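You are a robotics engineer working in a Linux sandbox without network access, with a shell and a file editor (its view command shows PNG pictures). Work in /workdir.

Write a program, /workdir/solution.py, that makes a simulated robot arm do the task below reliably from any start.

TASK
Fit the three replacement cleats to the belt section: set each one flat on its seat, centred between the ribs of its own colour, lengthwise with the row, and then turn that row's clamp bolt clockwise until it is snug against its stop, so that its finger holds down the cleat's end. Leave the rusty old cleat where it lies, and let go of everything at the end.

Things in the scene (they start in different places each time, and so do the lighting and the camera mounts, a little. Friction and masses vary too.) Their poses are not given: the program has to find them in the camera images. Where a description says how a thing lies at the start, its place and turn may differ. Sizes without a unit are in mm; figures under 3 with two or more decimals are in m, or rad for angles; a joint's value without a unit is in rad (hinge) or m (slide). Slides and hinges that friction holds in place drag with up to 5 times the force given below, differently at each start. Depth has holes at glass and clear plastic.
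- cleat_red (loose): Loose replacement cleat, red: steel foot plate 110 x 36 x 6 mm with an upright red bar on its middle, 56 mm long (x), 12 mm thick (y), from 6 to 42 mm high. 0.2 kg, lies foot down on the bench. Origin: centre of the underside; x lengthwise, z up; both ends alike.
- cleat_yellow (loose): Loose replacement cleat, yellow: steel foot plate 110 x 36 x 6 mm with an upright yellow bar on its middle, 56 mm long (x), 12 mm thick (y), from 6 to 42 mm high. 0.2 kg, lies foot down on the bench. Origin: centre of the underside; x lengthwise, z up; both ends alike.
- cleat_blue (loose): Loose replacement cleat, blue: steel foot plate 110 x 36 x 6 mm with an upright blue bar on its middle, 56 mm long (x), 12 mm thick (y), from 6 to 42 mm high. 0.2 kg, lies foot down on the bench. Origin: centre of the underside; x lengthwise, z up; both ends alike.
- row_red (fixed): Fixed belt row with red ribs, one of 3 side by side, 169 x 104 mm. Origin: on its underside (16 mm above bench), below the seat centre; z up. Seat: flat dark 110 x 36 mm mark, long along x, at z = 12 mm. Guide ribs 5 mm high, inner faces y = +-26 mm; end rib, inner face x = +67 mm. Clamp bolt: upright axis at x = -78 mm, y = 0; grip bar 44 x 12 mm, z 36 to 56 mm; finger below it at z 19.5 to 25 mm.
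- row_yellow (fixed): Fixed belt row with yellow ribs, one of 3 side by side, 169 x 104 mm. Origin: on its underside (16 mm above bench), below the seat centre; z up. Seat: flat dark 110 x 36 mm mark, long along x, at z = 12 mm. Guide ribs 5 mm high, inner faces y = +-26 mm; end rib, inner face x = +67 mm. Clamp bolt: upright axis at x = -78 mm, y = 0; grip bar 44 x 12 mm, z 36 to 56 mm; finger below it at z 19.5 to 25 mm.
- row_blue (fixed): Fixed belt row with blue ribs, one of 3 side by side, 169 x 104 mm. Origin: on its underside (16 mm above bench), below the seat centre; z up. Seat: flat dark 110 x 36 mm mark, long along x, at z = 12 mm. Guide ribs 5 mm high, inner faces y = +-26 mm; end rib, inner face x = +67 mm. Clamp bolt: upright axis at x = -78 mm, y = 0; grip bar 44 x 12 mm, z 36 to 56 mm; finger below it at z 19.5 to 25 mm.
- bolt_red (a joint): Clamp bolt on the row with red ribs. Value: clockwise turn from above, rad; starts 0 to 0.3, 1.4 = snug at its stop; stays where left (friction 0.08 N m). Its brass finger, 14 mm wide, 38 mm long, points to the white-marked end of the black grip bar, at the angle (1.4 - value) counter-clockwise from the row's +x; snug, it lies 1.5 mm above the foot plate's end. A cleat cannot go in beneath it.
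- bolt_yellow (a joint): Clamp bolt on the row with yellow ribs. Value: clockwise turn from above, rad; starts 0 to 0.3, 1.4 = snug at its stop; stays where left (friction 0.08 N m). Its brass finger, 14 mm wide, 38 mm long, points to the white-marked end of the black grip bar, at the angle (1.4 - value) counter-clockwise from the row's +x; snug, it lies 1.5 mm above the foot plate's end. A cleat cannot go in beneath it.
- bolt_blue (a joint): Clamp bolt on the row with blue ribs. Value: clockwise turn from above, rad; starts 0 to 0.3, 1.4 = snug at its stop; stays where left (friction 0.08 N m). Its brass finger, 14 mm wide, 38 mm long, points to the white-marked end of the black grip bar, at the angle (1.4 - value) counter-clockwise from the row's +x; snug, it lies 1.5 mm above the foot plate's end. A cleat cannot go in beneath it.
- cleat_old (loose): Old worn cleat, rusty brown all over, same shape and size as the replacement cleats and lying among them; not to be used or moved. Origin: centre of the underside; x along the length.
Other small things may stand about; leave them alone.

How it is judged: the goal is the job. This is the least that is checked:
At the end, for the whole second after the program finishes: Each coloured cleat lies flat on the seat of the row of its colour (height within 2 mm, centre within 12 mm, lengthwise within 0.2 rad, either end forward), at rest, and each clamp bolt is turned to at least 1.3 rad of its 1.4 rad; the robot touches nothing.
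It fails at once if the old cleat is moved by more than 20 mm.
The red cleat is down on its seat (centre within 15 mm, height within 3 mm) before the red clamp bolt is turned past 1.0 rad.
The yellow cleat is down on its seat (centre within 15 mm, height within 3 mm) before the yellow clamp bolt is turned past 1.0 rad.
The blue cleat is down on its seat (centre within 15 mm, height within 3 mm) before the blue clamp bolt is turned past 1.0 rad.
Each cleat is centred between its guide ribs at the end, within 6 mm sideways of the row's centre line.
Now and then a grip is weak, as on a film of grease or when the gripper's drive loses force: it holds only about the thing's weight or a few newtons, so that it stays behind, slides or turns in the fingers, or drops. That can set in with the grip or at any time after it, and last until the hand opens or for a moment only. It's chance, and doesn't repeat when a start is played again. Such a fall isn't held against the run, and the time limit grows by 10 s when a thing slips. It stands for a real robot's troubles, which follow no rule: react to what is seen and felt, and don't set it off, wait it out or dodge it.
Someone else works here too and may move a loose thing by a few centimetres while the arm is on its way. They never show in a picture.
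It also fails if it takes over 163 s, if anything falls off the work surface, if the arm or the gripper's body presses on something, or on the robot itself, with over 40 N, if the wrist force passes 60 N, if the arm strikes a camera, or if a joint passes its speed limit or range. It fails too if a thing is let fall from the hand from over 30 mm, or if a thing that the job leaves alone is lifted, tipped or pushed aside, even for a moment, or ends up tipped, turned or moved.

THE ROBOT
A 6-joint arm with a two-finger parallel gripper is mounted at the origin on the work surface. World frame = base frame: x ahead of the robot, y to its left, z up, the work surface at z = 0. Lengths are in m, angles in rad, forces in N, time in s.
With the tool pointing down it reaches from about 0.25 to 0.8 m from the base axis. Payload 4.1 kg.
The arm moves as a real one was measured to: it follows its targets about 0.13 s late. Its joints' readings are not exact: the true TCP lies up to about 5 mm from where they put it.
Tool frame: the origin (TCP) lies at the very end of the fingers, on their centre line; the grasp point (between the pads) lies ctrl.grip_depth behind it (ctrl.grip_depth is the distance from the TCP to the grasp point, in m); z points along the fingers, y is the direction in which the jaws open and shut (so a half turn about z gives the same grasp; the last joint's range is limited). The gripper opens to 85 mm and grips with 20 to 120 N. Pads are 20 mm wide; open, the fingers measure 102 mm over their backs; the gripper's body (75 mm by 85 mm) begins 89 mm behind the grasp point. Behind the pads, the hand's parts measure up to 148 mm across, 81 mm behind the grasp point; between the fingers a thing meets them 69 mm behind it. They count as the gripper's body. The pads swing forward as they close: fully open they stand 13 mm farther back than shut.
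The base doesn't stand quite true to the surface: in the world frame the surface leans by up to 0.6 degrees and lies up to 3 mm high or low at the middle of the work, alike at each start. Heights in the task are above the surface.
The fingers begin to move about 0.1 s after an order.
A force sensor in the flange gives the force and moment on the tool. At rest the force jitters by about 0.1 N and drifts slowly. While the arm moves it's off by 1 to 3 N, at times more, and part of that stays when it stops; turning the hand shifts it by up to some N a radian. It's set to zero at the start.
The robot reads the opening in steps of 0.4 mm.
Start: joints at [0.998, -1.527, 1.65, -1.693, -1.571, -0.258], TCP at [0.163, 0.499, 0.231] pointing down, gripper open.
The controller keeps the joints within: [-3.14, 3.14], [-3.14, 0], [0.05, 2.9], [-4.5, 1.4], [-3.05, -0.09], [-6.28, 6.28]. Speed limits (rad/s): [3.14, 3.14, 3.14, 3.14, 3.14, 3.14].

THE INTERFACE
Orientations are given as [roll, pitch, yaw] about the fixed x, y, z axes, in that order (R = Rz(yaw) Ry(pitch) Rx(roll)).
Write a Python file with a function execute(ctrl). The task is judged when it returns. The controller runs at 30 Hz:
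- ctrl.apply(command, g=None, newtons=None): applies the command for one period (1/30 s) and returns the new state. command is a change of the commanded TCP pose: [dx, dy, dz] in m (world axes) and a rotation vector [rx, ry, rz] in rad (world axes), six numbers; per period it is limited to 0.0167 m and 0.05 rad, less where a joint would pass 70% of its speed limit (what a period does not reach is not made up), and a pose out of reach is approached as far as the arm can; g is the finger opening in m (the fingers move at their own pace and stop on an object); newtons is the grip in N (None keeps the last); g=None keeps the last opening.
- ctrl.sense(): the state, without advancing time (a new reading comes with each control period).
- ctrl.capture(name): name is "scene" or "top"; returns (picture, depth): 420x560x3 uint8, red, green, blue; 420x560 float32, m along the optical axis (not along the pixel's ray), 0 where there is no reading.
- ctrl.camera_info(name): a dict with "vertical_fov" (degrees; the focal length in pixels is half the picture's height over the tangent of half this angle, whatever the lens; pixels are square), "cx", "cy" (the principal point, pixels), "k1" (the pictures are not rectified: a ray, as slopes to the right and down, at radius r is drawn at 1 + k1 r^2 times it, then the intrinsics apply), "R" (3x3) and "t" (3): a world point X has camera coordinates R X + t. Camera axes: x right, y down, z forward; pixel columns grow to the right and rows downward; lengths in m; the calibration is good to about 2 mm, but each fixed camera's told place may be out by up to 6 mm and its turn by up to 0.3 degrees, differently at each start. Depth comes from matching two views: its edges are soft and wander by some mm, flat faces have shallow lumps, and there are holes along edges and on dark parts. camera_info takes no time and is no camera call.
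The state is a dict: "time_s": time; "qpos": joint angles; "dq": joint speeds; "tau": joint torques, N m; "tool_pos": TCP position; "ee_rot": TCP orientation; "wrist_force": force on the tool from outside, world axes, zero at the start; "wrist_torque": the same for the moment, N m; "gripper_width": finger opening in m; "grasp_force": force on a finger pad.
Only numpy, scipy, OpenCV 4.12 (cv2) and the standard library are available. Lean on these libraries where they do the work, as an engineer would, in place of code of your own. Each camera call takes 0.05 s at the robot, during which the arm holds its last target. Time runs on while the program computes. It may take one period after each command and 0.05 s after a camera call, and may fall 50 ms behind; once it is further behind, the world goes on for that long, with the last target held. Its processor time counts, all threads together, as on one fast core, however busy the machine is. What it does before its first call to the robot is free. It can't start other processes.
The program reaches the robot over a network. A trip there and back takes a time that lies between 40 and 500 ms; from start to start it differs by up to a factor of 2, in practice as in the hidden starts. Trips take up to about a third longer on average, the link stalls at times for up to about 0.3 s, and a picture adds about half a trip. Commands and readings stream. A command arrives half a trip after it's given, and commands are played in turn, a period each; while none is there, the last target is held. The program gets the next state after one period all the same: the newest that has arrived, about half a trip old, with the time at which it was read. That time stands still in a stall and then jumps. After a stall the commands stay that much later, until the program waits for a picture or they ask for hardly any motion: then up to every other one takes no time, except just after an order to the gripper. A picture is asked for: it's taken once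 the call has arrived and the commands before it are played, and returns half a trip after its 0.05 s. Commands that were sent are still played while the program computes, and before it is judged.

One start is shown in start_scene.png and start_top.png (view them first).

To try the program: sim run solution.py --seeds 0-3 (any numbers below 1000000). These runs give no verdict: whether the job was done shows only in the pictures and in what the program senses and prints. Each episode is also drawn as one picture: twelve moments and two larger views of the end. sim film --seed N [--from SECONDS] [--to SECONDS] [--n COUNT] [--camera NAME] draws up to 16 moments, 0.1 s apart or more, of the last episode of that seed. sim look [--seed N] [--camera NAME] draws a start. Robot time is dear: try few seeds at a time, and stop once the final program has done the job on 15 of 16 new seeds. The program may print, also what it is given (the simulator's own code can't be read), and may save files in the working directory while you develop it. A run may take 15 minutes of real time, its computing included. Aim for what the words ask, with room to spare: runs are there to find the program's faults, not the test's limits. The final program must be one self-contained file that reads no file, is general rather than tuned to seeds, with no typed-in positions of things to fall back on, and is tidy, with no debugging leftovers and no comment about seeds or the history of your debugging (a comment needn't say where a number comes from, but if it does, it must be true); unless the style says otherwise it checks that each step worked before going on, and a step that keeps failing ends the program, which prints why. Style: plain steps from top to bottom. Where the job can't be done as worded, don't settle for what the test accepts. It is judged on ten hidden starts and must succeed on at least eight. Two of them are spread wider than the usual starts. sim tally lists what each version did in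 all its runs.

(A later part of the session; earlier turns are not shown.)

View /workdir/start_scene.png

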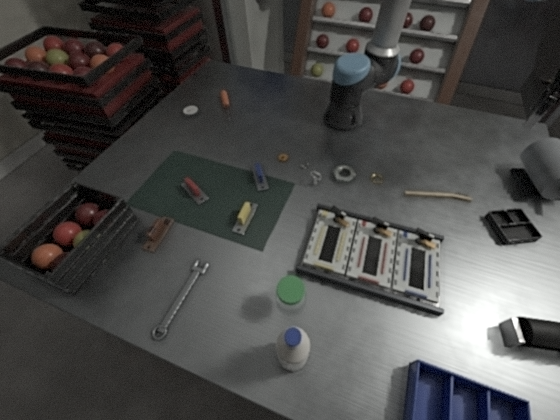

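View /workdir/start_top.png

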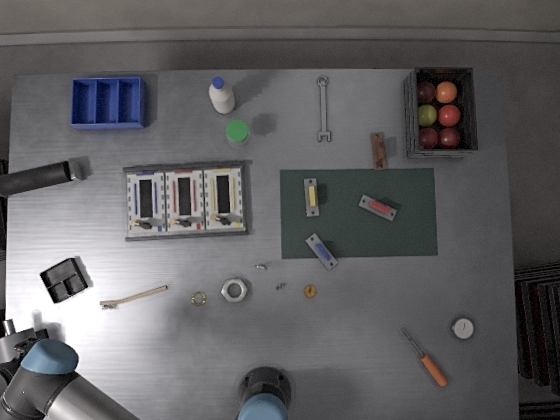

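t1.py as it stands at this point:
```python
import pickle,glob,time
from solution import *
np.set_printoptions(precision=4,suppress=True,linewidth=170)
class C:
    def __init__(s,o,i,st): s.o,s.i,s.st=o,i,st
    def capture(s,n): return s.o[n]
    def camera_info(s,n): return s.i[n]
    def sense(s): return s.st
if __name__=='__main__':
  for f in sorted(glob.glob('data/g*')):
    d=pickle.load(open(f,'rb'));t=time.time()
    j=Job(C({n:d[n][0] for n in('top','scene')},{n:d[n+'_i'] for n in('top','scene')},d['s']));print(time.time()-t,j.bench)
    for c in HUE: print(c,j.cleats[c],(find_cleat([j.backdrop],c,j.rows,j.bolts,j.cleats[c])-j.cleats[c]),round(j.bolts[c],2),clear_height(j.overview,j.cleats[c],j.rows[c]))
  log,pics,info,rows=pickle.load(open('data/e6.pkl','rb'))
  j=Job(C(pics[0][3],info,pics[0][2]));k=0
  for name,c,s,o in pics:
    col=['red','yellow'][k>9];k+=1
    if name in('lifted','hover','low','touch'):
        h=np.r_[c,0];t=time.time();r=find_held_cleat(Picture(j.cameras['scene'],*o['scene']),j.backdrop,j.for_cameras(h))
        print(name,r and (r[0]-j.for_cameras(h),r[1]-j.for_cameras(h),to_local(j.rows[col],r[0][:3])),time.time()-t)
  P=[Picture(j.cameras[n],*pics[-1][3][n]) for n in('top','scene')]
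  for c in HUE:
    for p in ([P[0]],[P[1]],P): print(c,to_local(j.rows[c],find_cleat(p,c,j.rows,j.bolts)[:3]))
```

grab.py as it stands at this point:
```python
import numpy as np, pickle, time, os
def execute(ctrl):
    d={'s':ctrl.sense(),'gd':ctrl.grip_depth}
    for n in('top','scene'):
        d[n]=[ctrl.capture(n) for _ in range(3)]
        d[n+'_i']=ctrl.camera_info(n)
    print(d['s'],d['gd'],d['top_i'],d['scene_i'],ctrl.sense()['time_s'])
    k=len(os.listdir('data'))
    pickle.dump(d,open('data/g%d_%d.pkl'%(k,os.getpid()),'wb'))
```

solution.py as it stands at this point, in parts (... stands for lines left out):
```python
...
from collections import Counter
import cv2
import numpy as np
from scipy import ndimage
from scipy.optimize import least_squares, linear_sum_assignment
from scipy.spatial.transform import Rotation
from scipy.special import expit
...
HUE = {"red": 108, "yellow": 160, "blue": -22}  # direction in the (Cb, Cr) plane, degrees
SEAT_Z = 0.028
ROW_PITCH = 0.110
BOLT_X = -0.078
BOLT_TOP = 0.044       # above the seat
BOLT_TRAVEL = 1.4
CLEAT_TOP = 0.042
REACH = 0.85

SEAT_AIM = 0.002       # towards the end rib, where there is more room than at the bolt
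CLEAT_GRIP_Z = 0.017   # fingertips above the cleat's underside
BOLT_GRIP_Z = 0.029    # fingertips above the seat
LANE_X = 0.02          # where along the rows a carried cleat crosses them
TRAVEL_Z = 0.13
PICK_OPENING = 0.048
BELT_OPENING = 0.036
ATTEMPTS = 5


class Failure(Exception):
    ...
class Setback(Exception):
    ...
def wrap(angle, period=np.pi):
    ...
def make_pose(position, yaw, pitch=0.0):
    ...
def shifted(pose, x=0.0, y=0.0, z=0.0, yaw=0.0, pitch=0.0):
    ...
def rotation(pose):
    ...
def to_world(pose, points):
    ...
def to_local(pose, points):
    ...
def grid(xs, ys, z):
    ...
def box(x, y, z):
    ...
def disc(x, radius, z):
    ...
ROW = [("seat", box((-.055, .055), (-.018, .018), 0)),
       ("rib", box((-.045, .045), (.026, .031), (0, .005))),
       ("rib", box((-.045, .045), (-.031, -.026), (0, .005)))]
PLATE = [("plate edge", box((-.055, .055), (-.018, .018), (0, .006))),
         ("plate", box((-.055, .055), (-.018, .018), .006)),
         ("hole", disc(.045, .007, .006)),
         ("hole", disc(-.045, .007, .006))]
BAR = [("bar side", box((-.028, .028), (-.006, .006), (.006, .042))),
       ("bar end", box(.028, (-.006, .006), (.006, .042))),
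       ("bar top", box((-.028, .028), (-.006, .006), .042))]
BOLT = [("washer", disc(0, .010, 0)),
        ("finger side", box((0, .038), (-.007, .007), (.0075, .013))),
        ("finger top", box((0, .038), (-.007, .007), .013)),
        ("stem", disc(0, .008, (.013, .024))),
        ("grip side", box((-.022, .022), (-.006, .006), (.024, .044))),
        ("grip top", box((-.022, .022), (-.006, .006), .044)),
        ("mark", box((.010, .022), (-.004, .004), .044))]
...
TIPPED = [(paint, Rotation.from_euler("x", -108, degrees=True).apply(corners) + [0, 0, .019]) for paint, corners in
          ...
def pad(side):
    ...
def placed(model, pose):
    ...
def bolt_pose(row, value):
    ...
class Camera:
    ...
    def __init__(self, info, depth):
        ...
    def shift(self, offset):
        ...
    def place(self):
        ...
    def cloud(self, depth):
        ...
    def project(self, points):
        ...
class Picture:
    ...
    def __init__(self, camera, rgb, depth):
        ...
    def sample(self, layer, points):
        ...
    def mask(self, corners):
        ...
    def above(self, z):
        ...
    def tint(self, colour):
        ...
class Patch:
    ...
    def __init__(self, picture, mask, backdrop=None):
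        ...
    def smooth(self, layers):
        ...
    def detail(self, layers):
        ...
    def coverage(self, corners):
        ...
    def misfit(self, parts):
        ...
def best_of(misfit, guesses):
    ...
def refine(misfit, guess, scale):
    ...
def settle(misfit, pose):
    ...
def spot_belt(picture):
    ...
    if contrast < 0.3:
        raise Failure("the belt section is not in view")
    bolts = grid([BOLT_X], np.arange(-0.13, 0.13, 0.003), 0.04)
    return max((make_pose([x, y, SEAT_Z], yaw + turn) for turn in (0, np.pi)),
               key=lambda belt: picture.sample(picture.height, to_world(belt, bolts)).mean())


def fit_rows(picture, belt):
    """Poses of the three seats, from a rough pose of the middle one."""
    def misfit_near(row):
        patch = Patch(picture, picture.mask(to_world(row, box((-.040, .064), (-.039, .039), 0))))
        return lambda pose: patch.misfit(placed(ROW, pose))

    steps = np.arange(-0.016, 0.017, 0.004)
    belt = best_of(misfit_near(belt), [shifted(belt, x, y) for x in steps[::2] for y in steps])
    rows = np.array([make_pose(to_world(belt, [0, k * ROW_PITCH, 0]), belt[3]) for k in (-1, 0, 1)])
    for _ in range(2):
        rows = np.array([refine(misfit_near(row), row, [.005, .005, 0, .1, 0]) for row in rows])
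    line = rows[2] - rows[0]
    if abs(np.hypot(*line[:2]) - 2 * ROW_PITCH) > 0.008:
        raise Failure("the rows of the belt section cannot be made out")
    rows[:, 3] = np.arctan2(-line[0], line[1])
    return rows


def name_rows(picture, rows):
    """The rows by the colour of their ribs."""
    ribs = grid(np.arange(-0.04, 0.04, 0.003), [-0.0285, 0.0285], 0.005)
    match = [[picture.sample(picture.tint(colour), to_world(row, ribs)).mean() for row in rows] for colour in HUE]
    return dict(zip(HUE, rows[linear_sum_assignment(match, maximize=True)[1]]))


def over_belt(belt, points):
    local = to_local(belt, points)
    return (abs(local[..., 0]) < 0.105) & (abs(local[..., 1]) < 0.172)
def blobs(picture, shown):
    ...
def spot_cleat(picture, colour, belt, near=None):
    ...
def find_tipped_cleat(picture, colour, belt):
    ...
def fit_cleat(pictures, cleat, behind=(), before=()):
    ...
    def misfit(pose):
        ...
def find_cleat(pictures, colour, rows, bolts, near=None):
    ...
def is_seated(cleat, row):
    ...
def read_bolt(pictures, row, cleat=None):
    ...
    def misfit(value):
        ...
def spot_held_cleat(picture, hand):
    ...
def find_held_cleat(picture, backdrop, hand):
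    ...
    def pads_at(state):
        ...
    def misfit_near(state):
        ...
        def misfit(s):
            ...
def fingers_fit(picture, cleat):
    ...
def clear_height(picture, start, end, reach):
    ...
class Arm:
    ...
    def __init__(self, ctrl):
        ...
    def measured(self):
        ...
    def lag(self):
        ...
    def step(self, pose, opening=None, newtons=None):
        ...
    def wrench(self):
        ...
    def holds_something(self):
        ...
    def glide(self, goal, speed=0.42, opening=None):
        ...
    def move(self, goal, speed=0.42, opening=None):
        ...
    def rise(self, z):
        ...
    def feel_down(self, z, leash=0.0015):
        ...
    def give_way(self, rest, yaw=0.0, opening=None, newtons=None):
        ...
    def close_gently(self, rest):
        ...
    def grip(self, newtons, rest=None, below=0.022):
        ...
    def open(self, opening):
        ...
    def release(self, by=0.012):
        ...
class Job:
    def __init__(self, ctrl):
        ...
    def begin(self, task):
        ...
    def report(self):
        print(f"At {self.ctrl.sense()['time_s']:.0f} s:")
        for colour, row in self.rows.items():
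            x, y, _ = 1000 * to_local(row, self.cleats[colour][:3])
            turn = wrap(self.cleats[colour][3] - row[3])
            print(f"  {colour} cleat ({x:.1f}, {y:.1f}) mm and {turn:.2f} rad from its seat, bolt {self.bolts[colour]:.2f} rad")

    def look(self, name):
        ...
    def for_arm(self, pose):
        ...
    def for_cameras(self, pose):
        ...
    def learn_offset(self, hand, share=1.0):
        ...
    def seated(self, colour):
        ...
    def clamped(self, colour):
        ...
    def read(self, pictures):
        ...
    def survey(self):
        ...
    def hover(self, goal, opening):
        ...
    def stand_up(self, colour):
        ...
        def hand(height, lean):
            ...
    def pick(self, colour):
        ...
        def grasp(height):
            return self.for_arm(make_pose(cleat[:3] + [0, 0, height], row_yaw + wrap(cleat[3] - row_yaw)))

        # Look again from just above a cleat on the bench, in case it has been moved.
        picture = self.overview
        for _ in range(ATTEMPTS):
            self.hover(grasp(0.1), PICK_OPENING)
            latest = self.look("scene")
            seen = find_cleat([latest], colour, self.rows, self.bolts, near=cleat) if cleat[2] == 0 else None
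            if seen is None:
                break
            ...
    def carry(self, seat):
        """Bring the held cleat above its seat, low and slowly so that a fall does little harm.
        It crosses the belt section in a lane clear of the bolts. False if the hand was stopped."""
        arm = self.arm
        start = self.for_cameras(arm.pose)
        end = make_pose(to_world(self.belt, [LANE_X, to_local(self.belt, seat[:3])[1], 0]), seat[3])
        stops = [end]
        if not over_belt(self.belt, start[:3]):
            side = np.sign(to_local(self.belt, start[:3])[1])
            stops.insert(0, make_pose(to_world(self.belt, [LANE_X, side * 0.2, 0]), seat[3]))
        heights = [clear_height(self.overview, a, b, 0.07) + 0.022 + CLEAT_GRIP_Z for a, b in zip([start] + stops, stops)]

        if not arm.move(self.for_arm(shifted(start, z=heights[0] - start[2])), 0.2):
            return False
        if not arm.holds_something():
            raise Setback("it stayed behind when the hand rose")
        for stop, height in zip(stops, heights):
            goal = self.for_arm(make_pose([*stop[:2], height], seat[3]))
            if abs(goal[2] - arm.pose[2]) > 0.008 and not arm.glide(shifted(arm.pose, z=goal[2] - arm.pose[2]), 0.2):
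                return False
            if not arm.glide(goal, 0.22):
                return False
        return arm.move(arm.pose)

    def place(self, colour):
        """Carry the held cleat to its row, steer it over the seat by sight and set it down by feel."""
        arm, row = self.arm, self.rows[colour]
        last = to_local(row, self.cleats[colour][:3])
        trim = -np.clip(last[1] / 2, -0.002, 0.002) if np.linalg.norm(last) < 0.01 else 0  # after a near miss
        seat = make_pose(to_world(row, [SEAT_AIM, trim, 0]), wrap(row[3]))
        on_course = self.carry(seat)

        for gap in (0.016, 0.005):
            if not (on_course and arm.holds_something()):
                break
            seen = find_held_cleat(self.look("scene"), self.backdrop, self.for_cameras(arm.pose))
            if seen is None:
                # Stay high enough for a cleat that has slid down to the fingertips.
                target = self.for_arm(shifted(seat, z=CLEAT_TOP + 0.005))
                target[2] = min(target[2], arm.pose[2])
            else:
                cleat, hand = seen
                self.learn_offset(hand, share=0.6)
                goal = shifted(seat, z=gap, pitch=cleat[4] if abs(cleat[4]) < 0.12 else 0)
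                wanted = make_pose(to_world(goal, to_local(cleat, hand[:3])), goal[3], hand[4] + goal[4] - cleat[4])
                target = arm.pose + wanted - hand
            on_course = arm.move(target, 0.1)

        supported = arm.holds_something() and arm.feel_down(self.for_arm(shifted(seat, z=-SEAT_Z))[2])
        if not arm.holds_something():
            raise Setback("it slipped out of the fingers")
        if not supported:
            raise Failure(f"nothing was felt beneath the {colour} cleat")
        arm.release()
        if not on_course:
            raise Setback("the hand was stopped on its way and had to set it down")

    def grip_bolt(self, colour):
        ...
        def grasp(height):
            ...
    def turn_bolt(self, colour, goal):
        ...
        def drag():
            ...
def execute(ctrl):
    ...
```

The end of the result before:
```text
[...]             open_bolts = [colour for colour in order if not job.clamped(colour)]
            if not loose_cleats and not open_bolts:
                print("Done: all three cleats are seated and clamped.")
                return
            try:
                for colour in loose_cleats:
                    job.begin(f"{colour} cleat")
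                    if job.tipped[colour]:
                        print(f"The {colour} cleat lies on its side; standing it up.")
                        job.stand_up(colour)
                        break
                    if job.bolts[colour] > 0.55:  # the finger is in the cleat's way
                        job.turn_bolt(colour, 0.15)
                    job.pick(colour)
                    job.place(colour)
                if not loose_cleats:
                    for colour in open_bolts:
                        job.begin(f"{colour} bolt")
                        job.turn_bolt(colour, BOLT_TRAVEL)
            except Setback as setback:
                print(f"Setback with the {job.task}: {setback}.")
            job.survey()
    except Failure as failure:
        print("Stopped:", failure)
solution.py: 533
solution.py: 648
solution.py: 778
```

```bash
cd /workdir; python3 - <<'E'
s=open('solution.py').read()
def rep(a,b):
    global s
    assert s.count(a)==1,a
    s=s.replace(a,b)
def between(a,b,new):
    global s
    i=s.index(a);j=s.index(b,i);s=s[:i]+new+s[j:]
between('    def glide','    def rise','''    def back_off(self, way):
        """Return to where the hand was last read, and a little further against the way it went."""
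        back = self.pose - self.lag() - way * min(0.004 / (np.linalg.norm(way[:3]) + 1e-9), 1)
        for pose in np.linspace(self.pose, back, int(abs(back - self.pose).max() / 0.008) + 2)[1:]:
            self.step(pose)

    def glide(self, goal, speed=0.42, opening=None):
        """Send a smooth, straight move. False if it is cut short by a collision or by losing the load."""
        start, way = self.pose, goal - self.pose
        distance, angle = np.linalg.norm(way[:3]), np.linalg.norm(way[3:])
        seconds = max(np.pi / 2 * max(distance / speed, angle / 1.2), np.sqrt(3 * distance), 0.1)
        rest, loaded = self.state["wrist_force"], opening is None and self.holds_something()
        for phase in np.linspace(0, np.pi, int(30 * seconds) + 2)[1:]:
            self.step(start + way * (1 - np.cos(phase)) / 2, opening)
            if np.linalg.norm(self.state["wrist_force"] - rest) > 22 or (loaded and not self.holds_something()):
                self.back_off(way)
                return False
        return True

    def move(self, goal, speed=0.42, opening=None):
        """Move and wait until the hand is there; False if it was stopped on the way."""
        rest, way = self.state["wrist_force"], goal - self.pose
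        for _ in range(2):
            if not self.glide(goal, speed, opening):
                return False
            for _ in range(60):
                if np.linalg.norm(self.lag()[:3]) < 0.0008 and abs(self.lag()[3:]).max() < 0.01:
                    return True
                if np.linalg.norm(self.state["wrist_force"] - rest) > 22:
                    break
                self.step(self.pose)
            if np.linalg.norm(self.state["wrist_force"] - rest) > 9:
                self.back_off(way)
                return False
            self.pose = self.pose - self.lag()  # the controller left out part of the move
        return False

''')
between('            if seen is None:\n                # Stay high','            on_course = arm.move','''            if seen is not None:
                cleat, hand = seen
                self.learn_offset(hand, share=0.6)
                goal = shifted(seat, z=gap, pitch=cleat[4] if abs(cleat[4]) < 0.12 else 0)
                wanted = make_pose(to_world(goal, to_local(cleat, hand[:3])), goal[3], hand[4] + goal[4] - cleat[4])
                target = arm.pose + wanted - hand
            elif gap == STEERING_GAPS[0]:
                # Look again from lower down, yet high enough for a cleat that has slid to the fingertips.
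                target = self.for_arm(shifted(seat, z=CLEAT_TOP + 0.005))
            else:
                break
''')
rep('for gap in (0.016, 0.005):','for gap in STEERING_GAPS:')
rep('LANE_X = 0.02 ','STEERING_GAPS = (0.016, 0.005)  # held cleat above its seat after each look\nLANE_X = 0.02 ')
rep('''            print(f"  {colour} cleat ({x:.1f}, {y:.1f}) mm and {turn:.2f} rad from its seat, bolt {self.bolts[colour]:.2f} rad")''','''            print(f"  {colour} cleat ({x:.1f}, {y:.1f}) mm and {turn:.2f} rad from its seat,",
                  f"bolt at {self.bolts[colour]:.2f} rad")''')
rep('''+ CLEAT_GRIP_Z for a, b in zip([start] + stops, stops)]''','''+ CLEAT_GRIP_Z
                   for a, b in zip([start] + stops, stops)]''')
open('solution.py','w').write(s)
E
OMP_NUM_THREADS=1 python3 - <<'E'
from t1 import *
for f in sorted(glob.glob('data/r*')):
    log,pics,info=pickle.load(open(f,'rb'))
    j=Job(C({p[0]:p[2] for p in pics[:2]},info,pics[0][1]))
    print([(bool(fingers_fit(j.overview,j.cleats[c])),bool(fingers_fit(j.backdrop,j.cleats[c]))) for c in HUE])
E
sim run solution.py --seeds 100-103
```

```text
[(True, True), (True, True), (True, True)]
[(True, True), (True, True), (True, True)]
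[(True, True), (True, True), (True, True)]
[(True, True), (True, True), (True, True)]
[(True, True), (True, True), (True, True)]
[(True, True), (True, True), (True, True)]
[(True, True), (True, True), (True, True)]
[(True, True), (True, True), (True, True)]
[(True, True), (True, True), (True, True)]
[(True, True), (True, True), (True, True)]
[(True, True), (True, True), (True, True)]
seed 100: ran (98.45 s, 4.42 s of it while the program computed)
  peaks (forces smoothed over 0.04 s; joint_speed as a share of its limit): {'wrist_N': 16.7, 'joint_speed': 0.48}
  printed:
    At 1 s:
      red cleat (-45.5, -362.2) mm and 0.65 rad from its seat, bolt at 0.26 rad
      yellow cleat (-118.4, -147.7) mm and -0.19 rad from its seat, bolt at 0.05 rad
      blue cleat (-35.2, -683.0) mm and -0.65 rad from its seat, bolt at 0.19 rad
    Setback with the red cleat: it stayed behind when the hand rose.
    At 29 s:
      red cleat (-46.9, -360.5) mm and 0.65 rad from its seat, bolt at 0.27 rad
      yellow cleat (-118.2, -147.7) mm and -0.19 rad from its seat, bolt at 0.05 rad
      blue cleat (2.8, -0.9) mm and 0.00 rad from its seat, bolt at 0.18 rad
    At 61 s:
      red cleat (1.2, -0.9) mm and 0.01 rad from its seat, bolt at 0.26 rad
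      yellow cleat (3.4, -0.3) mm and 0.00 rad from its seat, bolt at 0.05 rad
      blue cleat (2.8, -0.6) mm and 0.01 rad from its seat, bolt at 0.18 rad
    At 97 s:
      red cleat (2.9, -1.8) mm and 0.00 rad from its seat, bolt at 1.40 rad
      yellow cleat (3.4, -0.3) mm and 0.00 rad from its seat, bolt at 1.40 rad
      blue cleat (2.8, -1.1) mm and 0.02 rad from its seat, bolt at 1.38 rad
    Done: all three cleats are seated and clamped.
seed 101: ran (83.78 s, 3.44 s of it while the program computed)
  peaks (forces smoothed over 0.04 s; joint_speed as a share of its limit): {'wrist_N': 14.42, 'joint_speed': 0.44}
  printed:
    At 1 s:
      red cleat (-61.7, -676.1) mm and 0.21 rad from its seat, bolt at 0.14 rad
      yellow cleat (48.4, -463.2) mm and 0.35 rad from its seat, bolt at 0.20 rad
      blue cleat (-53.8, -542.6) mm and 0.03 rad from its seat, bolt at 0.30 rad
    At 51 s:
      red cleat (3.2, 0.9) mm and -0.01 rad from its seat, bolt at 0.14 rad
      yellow cleat (0.9, 0.8) mm and -0.01 rad from its seat, bolt at 0.20 rad
      blue cleat (2.4, -0.4) mm and 0.00 rad from its seat, bolt at 0.30 rad
    At 82 s:
      red cleat (2.9, 0.5) mm and -0.00 rad from its seat, bolt at 1.40 rad
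      yellow cleat (1.2, 0.4) mm and 0.02 rad from its seat, bolt at 1.40 rad
      blue cleat (2.5, -0.4) mm and 0.01 rad from its seat, bolt at 1.37 rad
    Done: all three cleats are seated and clamped.
seed 102: stopped at 163.01 s: out of time (163.01 s, 6.21 s of it while the program computed)
  peaks (forces smoothed over 0.04 s; joint_speed as a share of its limit): {'wrist_N': 12.76, 'joint_speed': 0.38}; upsets: ['cleat_red was moved 26 mm at 4.2 s']
  printed:
    At 2 s:
      red cleat (-93.2, -532.2) mm and -0.87 rad from its seat, bolt at 0.20 rad
      yellow cleat (70.5, -686.2) mm and 1.46 rad from its seat, bolt at 0.21 rad
      blue cleat (10.2, -290.6) mm and 0.47 rad from its seat, bolt at 0.20 rad
    The yellow cleat has been moved; following it.
    The red cleat has been moved; following it.
    The blue cleat has been moved; following it.
    At 52 s:
      red cleat (24.5, 1.0) mm and -0.00 rad from its seat, bolt at 0.20 rad
      yellow cleat (18.9, 6.4) mm and 0.01 rad from its seat, bolt at 0.20 rad
      blue cleat (25.9, 0.5) mm and 0.01 rad from its seat, bolt at 0.20 rad
    At 105 s:
      red cleat (24.1, -3.6) mm and -0.00 rad from its seat, bolt at 0.20 rad
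      yellow cleat (23.1, -2.8) mm and -0.01 rad from its seat, bolt at 0.21 rad
      blue cleat (24.3, 0.2) mm and 0.01 rad from its seat, bolt at 0.20 rad
    At 158 s:
      red cleat (24.5, -4.0) mm and -0.00 rad from its seat, bolt at 0.20 rad
      yellow cleat (22.9, -2.6) mm and -0.01 rad from its seat, bolt at 0.20 rad
      blue cleat (23.3, 0.3) mm and 0.00 rad from its seat, bolt at 0.20 rad
seed 103: ran (83.9 s, 3.97 s of it while the program computed)
  peaks (forces smoothed over 0.04 s; joint_speed as a share of its limit): {'wrist_N': 19.52, 'joint_speed': 0.55}; upsets: ['cleat_red was moved 18 mm at 3.3 s']
  printed:
    At 1 s:
      red cleat (-151.7, -290.8) mm and 0.53 rad from its seat, bolt at 0.13 rad
      yellow cleat (-121.1, -498.0) mm and 1.22 rad from its seat, bolt at 0.09 rad
      blue cleat (-47.9, -444.3) mm and -0.49 rad from its seat, bolt at 0.22 rad
    The red cleat has been moved; following it.
    At 48 s:
      red cleat (1.6, -1.1) mm and 0.01 rad from its seat, bolt at 0.13 rad
      yellow cleat (3.0, 0.4) mm and 0.01 rad from its seat, bolt at 0.09 rad
      blue cleat (2.0, 3.4) mm and 0.00 rad from its seat, bolt at 0.22 rad
    At 83 s:
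      red cleat (1.3, -0.9) mm and 0.01 rad from its seat, bolt at 1.38 rad
      yellow cleat (2.0, 1.1) mm and -0.02 rad from its seat, bolt at 1.36 rad
      blue cleat (1.3, 3.4) mm and 0.01 rad from its seat, bolt at 1.37 rad
    Done: all three cleats are seated and clamped.
seed 100 drawn, picture: /workdir/pics/film_23_100.png
seed 101 drawn, picture: /workdir/pics/film_23_101.png
seed 102 drawn, picture: /workdir/pics/film_23_102.png
seed 103 drawn, picture: /workdir/pics/film_23_103.png
4 run
```

```bash
cd /workdir; sim run grab.py --seeds 102 >/dev/null; f=$(ls -t data/g* | head -1); echo $f; OMP_NUM_THREADS=1 python3 - $f <<'E'
import sys
from t1 import *
d=pickle.load(open(sys.argv[1],'rb'));P=[Picture(Camera(d[n+'_i'],d[n][0][1]),*d[n][0]) for n in('top','scene')]
b=spot_belt(P[0]);print(b);T=[]
for p,n in zip(P,('top','scene')):
    r=fit_rows(p,b);print(r,p.camera.bench)
    u,v=p.camera.project(b[:3]).astype(int);im=cv2.resize(d[n][0][0][v-60:v+60,u-90:u+90,::-1],None,fx=5,fy=5,interpolation=cv2.INTER_CUBIC)
    for q in r: cv2.polylines(im,[cv2.convexHull(((p.camera.project(to_world(q,ROW[0][1]))-[u-90,v-60]+.5)*5).astype(np.int32))],True,(0,255,0),1)
    T.append(im)
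cv2.imwrite('pics/a.png',np.hstack(T))
E
```

View /workdir/pics/a.png

```text
data/g18_601.pkl
[ 0.592   0.27    0.028  -0.0873  0.    ]
[[ 0.5779  0.1621  0.028  -0.1002  0.    ]
 [ 0.5889  0.2708  0.028  -0.1002  0.    ]
 [ 0.5998  0.3797  0.028  -0.1002  0.    ]] [-0.0051  0.0103  0.013 ]
[[ 0.5903  0.1568  0.028  -0.1152  0.    ]
 [ 0.6014  0.2661  0.028  -0.1152  0.    ]
 [ 0.6156  0.3751  0.028  -0.1152  0.    ]] [-0.0054  0.0119  0.0032]
```

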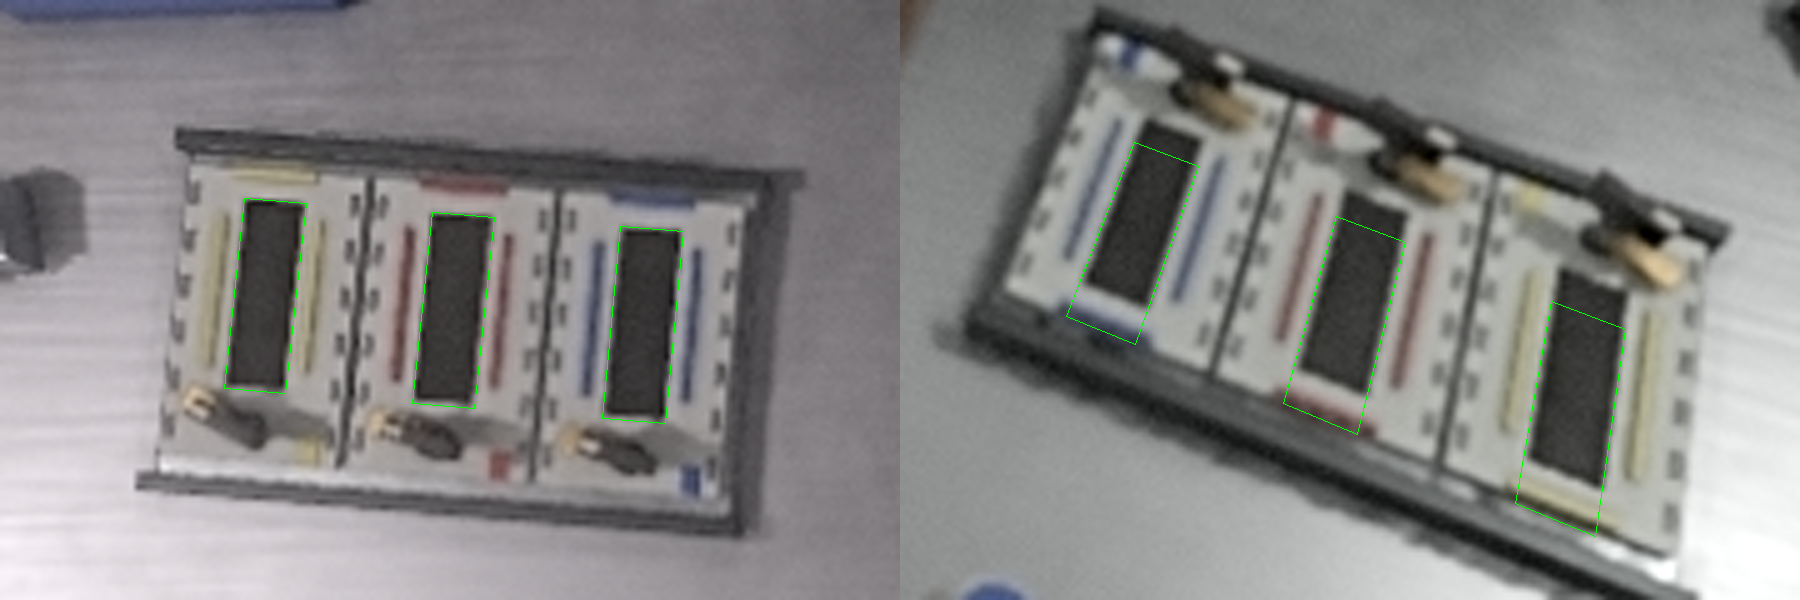

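```bash
cd /workdir; python3 - <<'E'
s=open('solution.py').read()
i=s.index('def fit_rows');j=s.index('    line = rows[2] - rows[0]')
s=s[:i]+'''def fit_rows(picture, belt):
    """Poses of the three seats, from a pose of the middle one that may be 30 mm out."""
    def misfit_near(row):
        patch = Patch(picture, picture.mask(to_world(row, box((-.060, .064), (-.039, .039), 0))))
        return lambda pose: patch.misfit(placed(ROW, pose))

    def darkness(pose):
        """How much darker the seats are than the narrow margins around them."""
        light = picture.sample(picture.ycc[..., 0], to_world(pose, plan))
        return light[margins].mean() - light[seats].mean()

    plan = grid(np.arange(-0.061, 0.062, 0.002), np.arange(-0.135, 0.136, 0.002), 0)
    x, y = abs(plan[..., 0]), abs(wrap(plan[..., 1], ROW_PITCH))
    seats = (x < 0.054) & (y < 0.018)
    margins = ((x > 0.056) & (y < 0.018)) | ((y > 0.018) & (y < 0.024))
    for reach, step in ((0.030, 0.006), (0.004, 0.002)):
        steps = np.arange(-reach, reach + step / 2, step)
        belt = max((shifted(belt, dx, dy, yaw=turn) for dx in steps for dy in steps
                    for turn in (-5 * step, 0, 5 * step)), key=darkness)
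    rows = np.array([make_pose(to_world(belt, [0, k * ROW_PITCH, 0]), belt[3]) for k in (-1, 0, 1)])
    for _ in range(2):
        rows = np.array([refine(misfit_near(row), row, [.005, .005, 0, .1, 0]) for row in rows])
'''+s[j:]
s=s.replace("if abs(np.hypot(*line[:2]) - 2 * ROW_PITCH) > 0.008:","if abs(np.hypot(*line[:2]) - 2 * ROW_PITCH) > 0.008 or np.linalg.norm((rows.mean(0) - rows[1])[:2]) > 0.004:")
open('solution.py','w').write(s)
E
OMP_NUM_THREADS=1 python3 - <<'E'
from t1 import *
rng=np.random.default_rng(0)
for f in sorted(glob.glob('data/[gr]*')):
    d=pickle.load(open(f,'rb'))
    if 'data/g' in f: o={n:d[n][0] for n in('top','scene')};info={n:d[n+'_i'] for n in o}
    else: o={p[0]:p[2] for p in d[1][:2]};info=d[2]
    P=[Picture(Camera(info[n],o[n][1]),*o[n]) for n in o];b=spot_belt(P[0]);R=[];w=0
    for p in P:
        t=time.time();r=fit_rows(p,b);t=time.time()-t;R.append(r)
        for k in range(4): w=max(w,abs(fit_rows(p,shifted(r[1],*rng.uniform(-.028,.028,2),yaw=rng.uniform(-.05,.05)))-r)[:,:2].max())
    D=(R[1]-R[0]);print(f,(D.mean(0)[:2]*1000).round(1),D[0,3].round(3),'resid',(abs(D-D.mean(0))[:,:2].max()*1000).round(1),'spread',round(w*1000,2),round(t,2))
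E
```

```text
data/g0_895.pkl [-0.4  3.4] 0.001 resid 0.9 spread 1.02 0.7
data/g18_601.pkl [-7.6 -2.8] -0.003 resid 0.6 spread 0.13 0.62
data/g1_888.pkl [-11.    2.4] -0.0 resid 0.3 spread 0.15 0.47
data/g2_887.pkl [-9.  -0.8] 0.0 resid 1.1 spread 0.09 0.55
data/g3_891.pkl [ 5.3 -6.6] 0.001 resid 0.7 spread 0.2 0.45
data/g4_1936.pkl [0.  2.1] 0.006 resid 0.8 spread 0.16 0.58
data/g5_1939.pkl [-0.7 -1. ] 0.007 resid 0.8 spread 0.25 0.46
data/r199576.pkl [ 5.3 -6.6] 0.002 resid 0.7 spread 0.44 0.56
data/r199775.pkl [-9.  -0.8] -0.0 resid 1.0 spread 0.13 0.52
data/r204108.pkl [-0.7 -1.1] 0.007 resid 0.8 spread 0.18 0.63
data/r204127.pkl [0.  2.1] 0.006 resid 0.8 spread 0.11 0.54
data/r204193.pkl [-0.4  3.4] 0.001 resid 1.0 spread 1.04 0.48
data/r204420.pkl [-11.    2.4] -0.0 resid 0.3 spread 0.17 0.45
data/r211620.pkl [5.8 3.4] 0.002 resid 0.3 spread 0.33 0.48
data/r213023.pkl [-4.2  2.9] -0.004 resid 0.5 spread 0.21 0.44
data/r218070.pkl [-4.2  2.9] -0.004 resid 0.5 spread 0.09 0.48
data/r220259.pkl [-12.8   0.2] 0.002 resid 0.2 spread 0.14 0.47
data/r221189.pkl [0.8 1. ] -0.001 resid 0.2 spread 0.26 0.44
```

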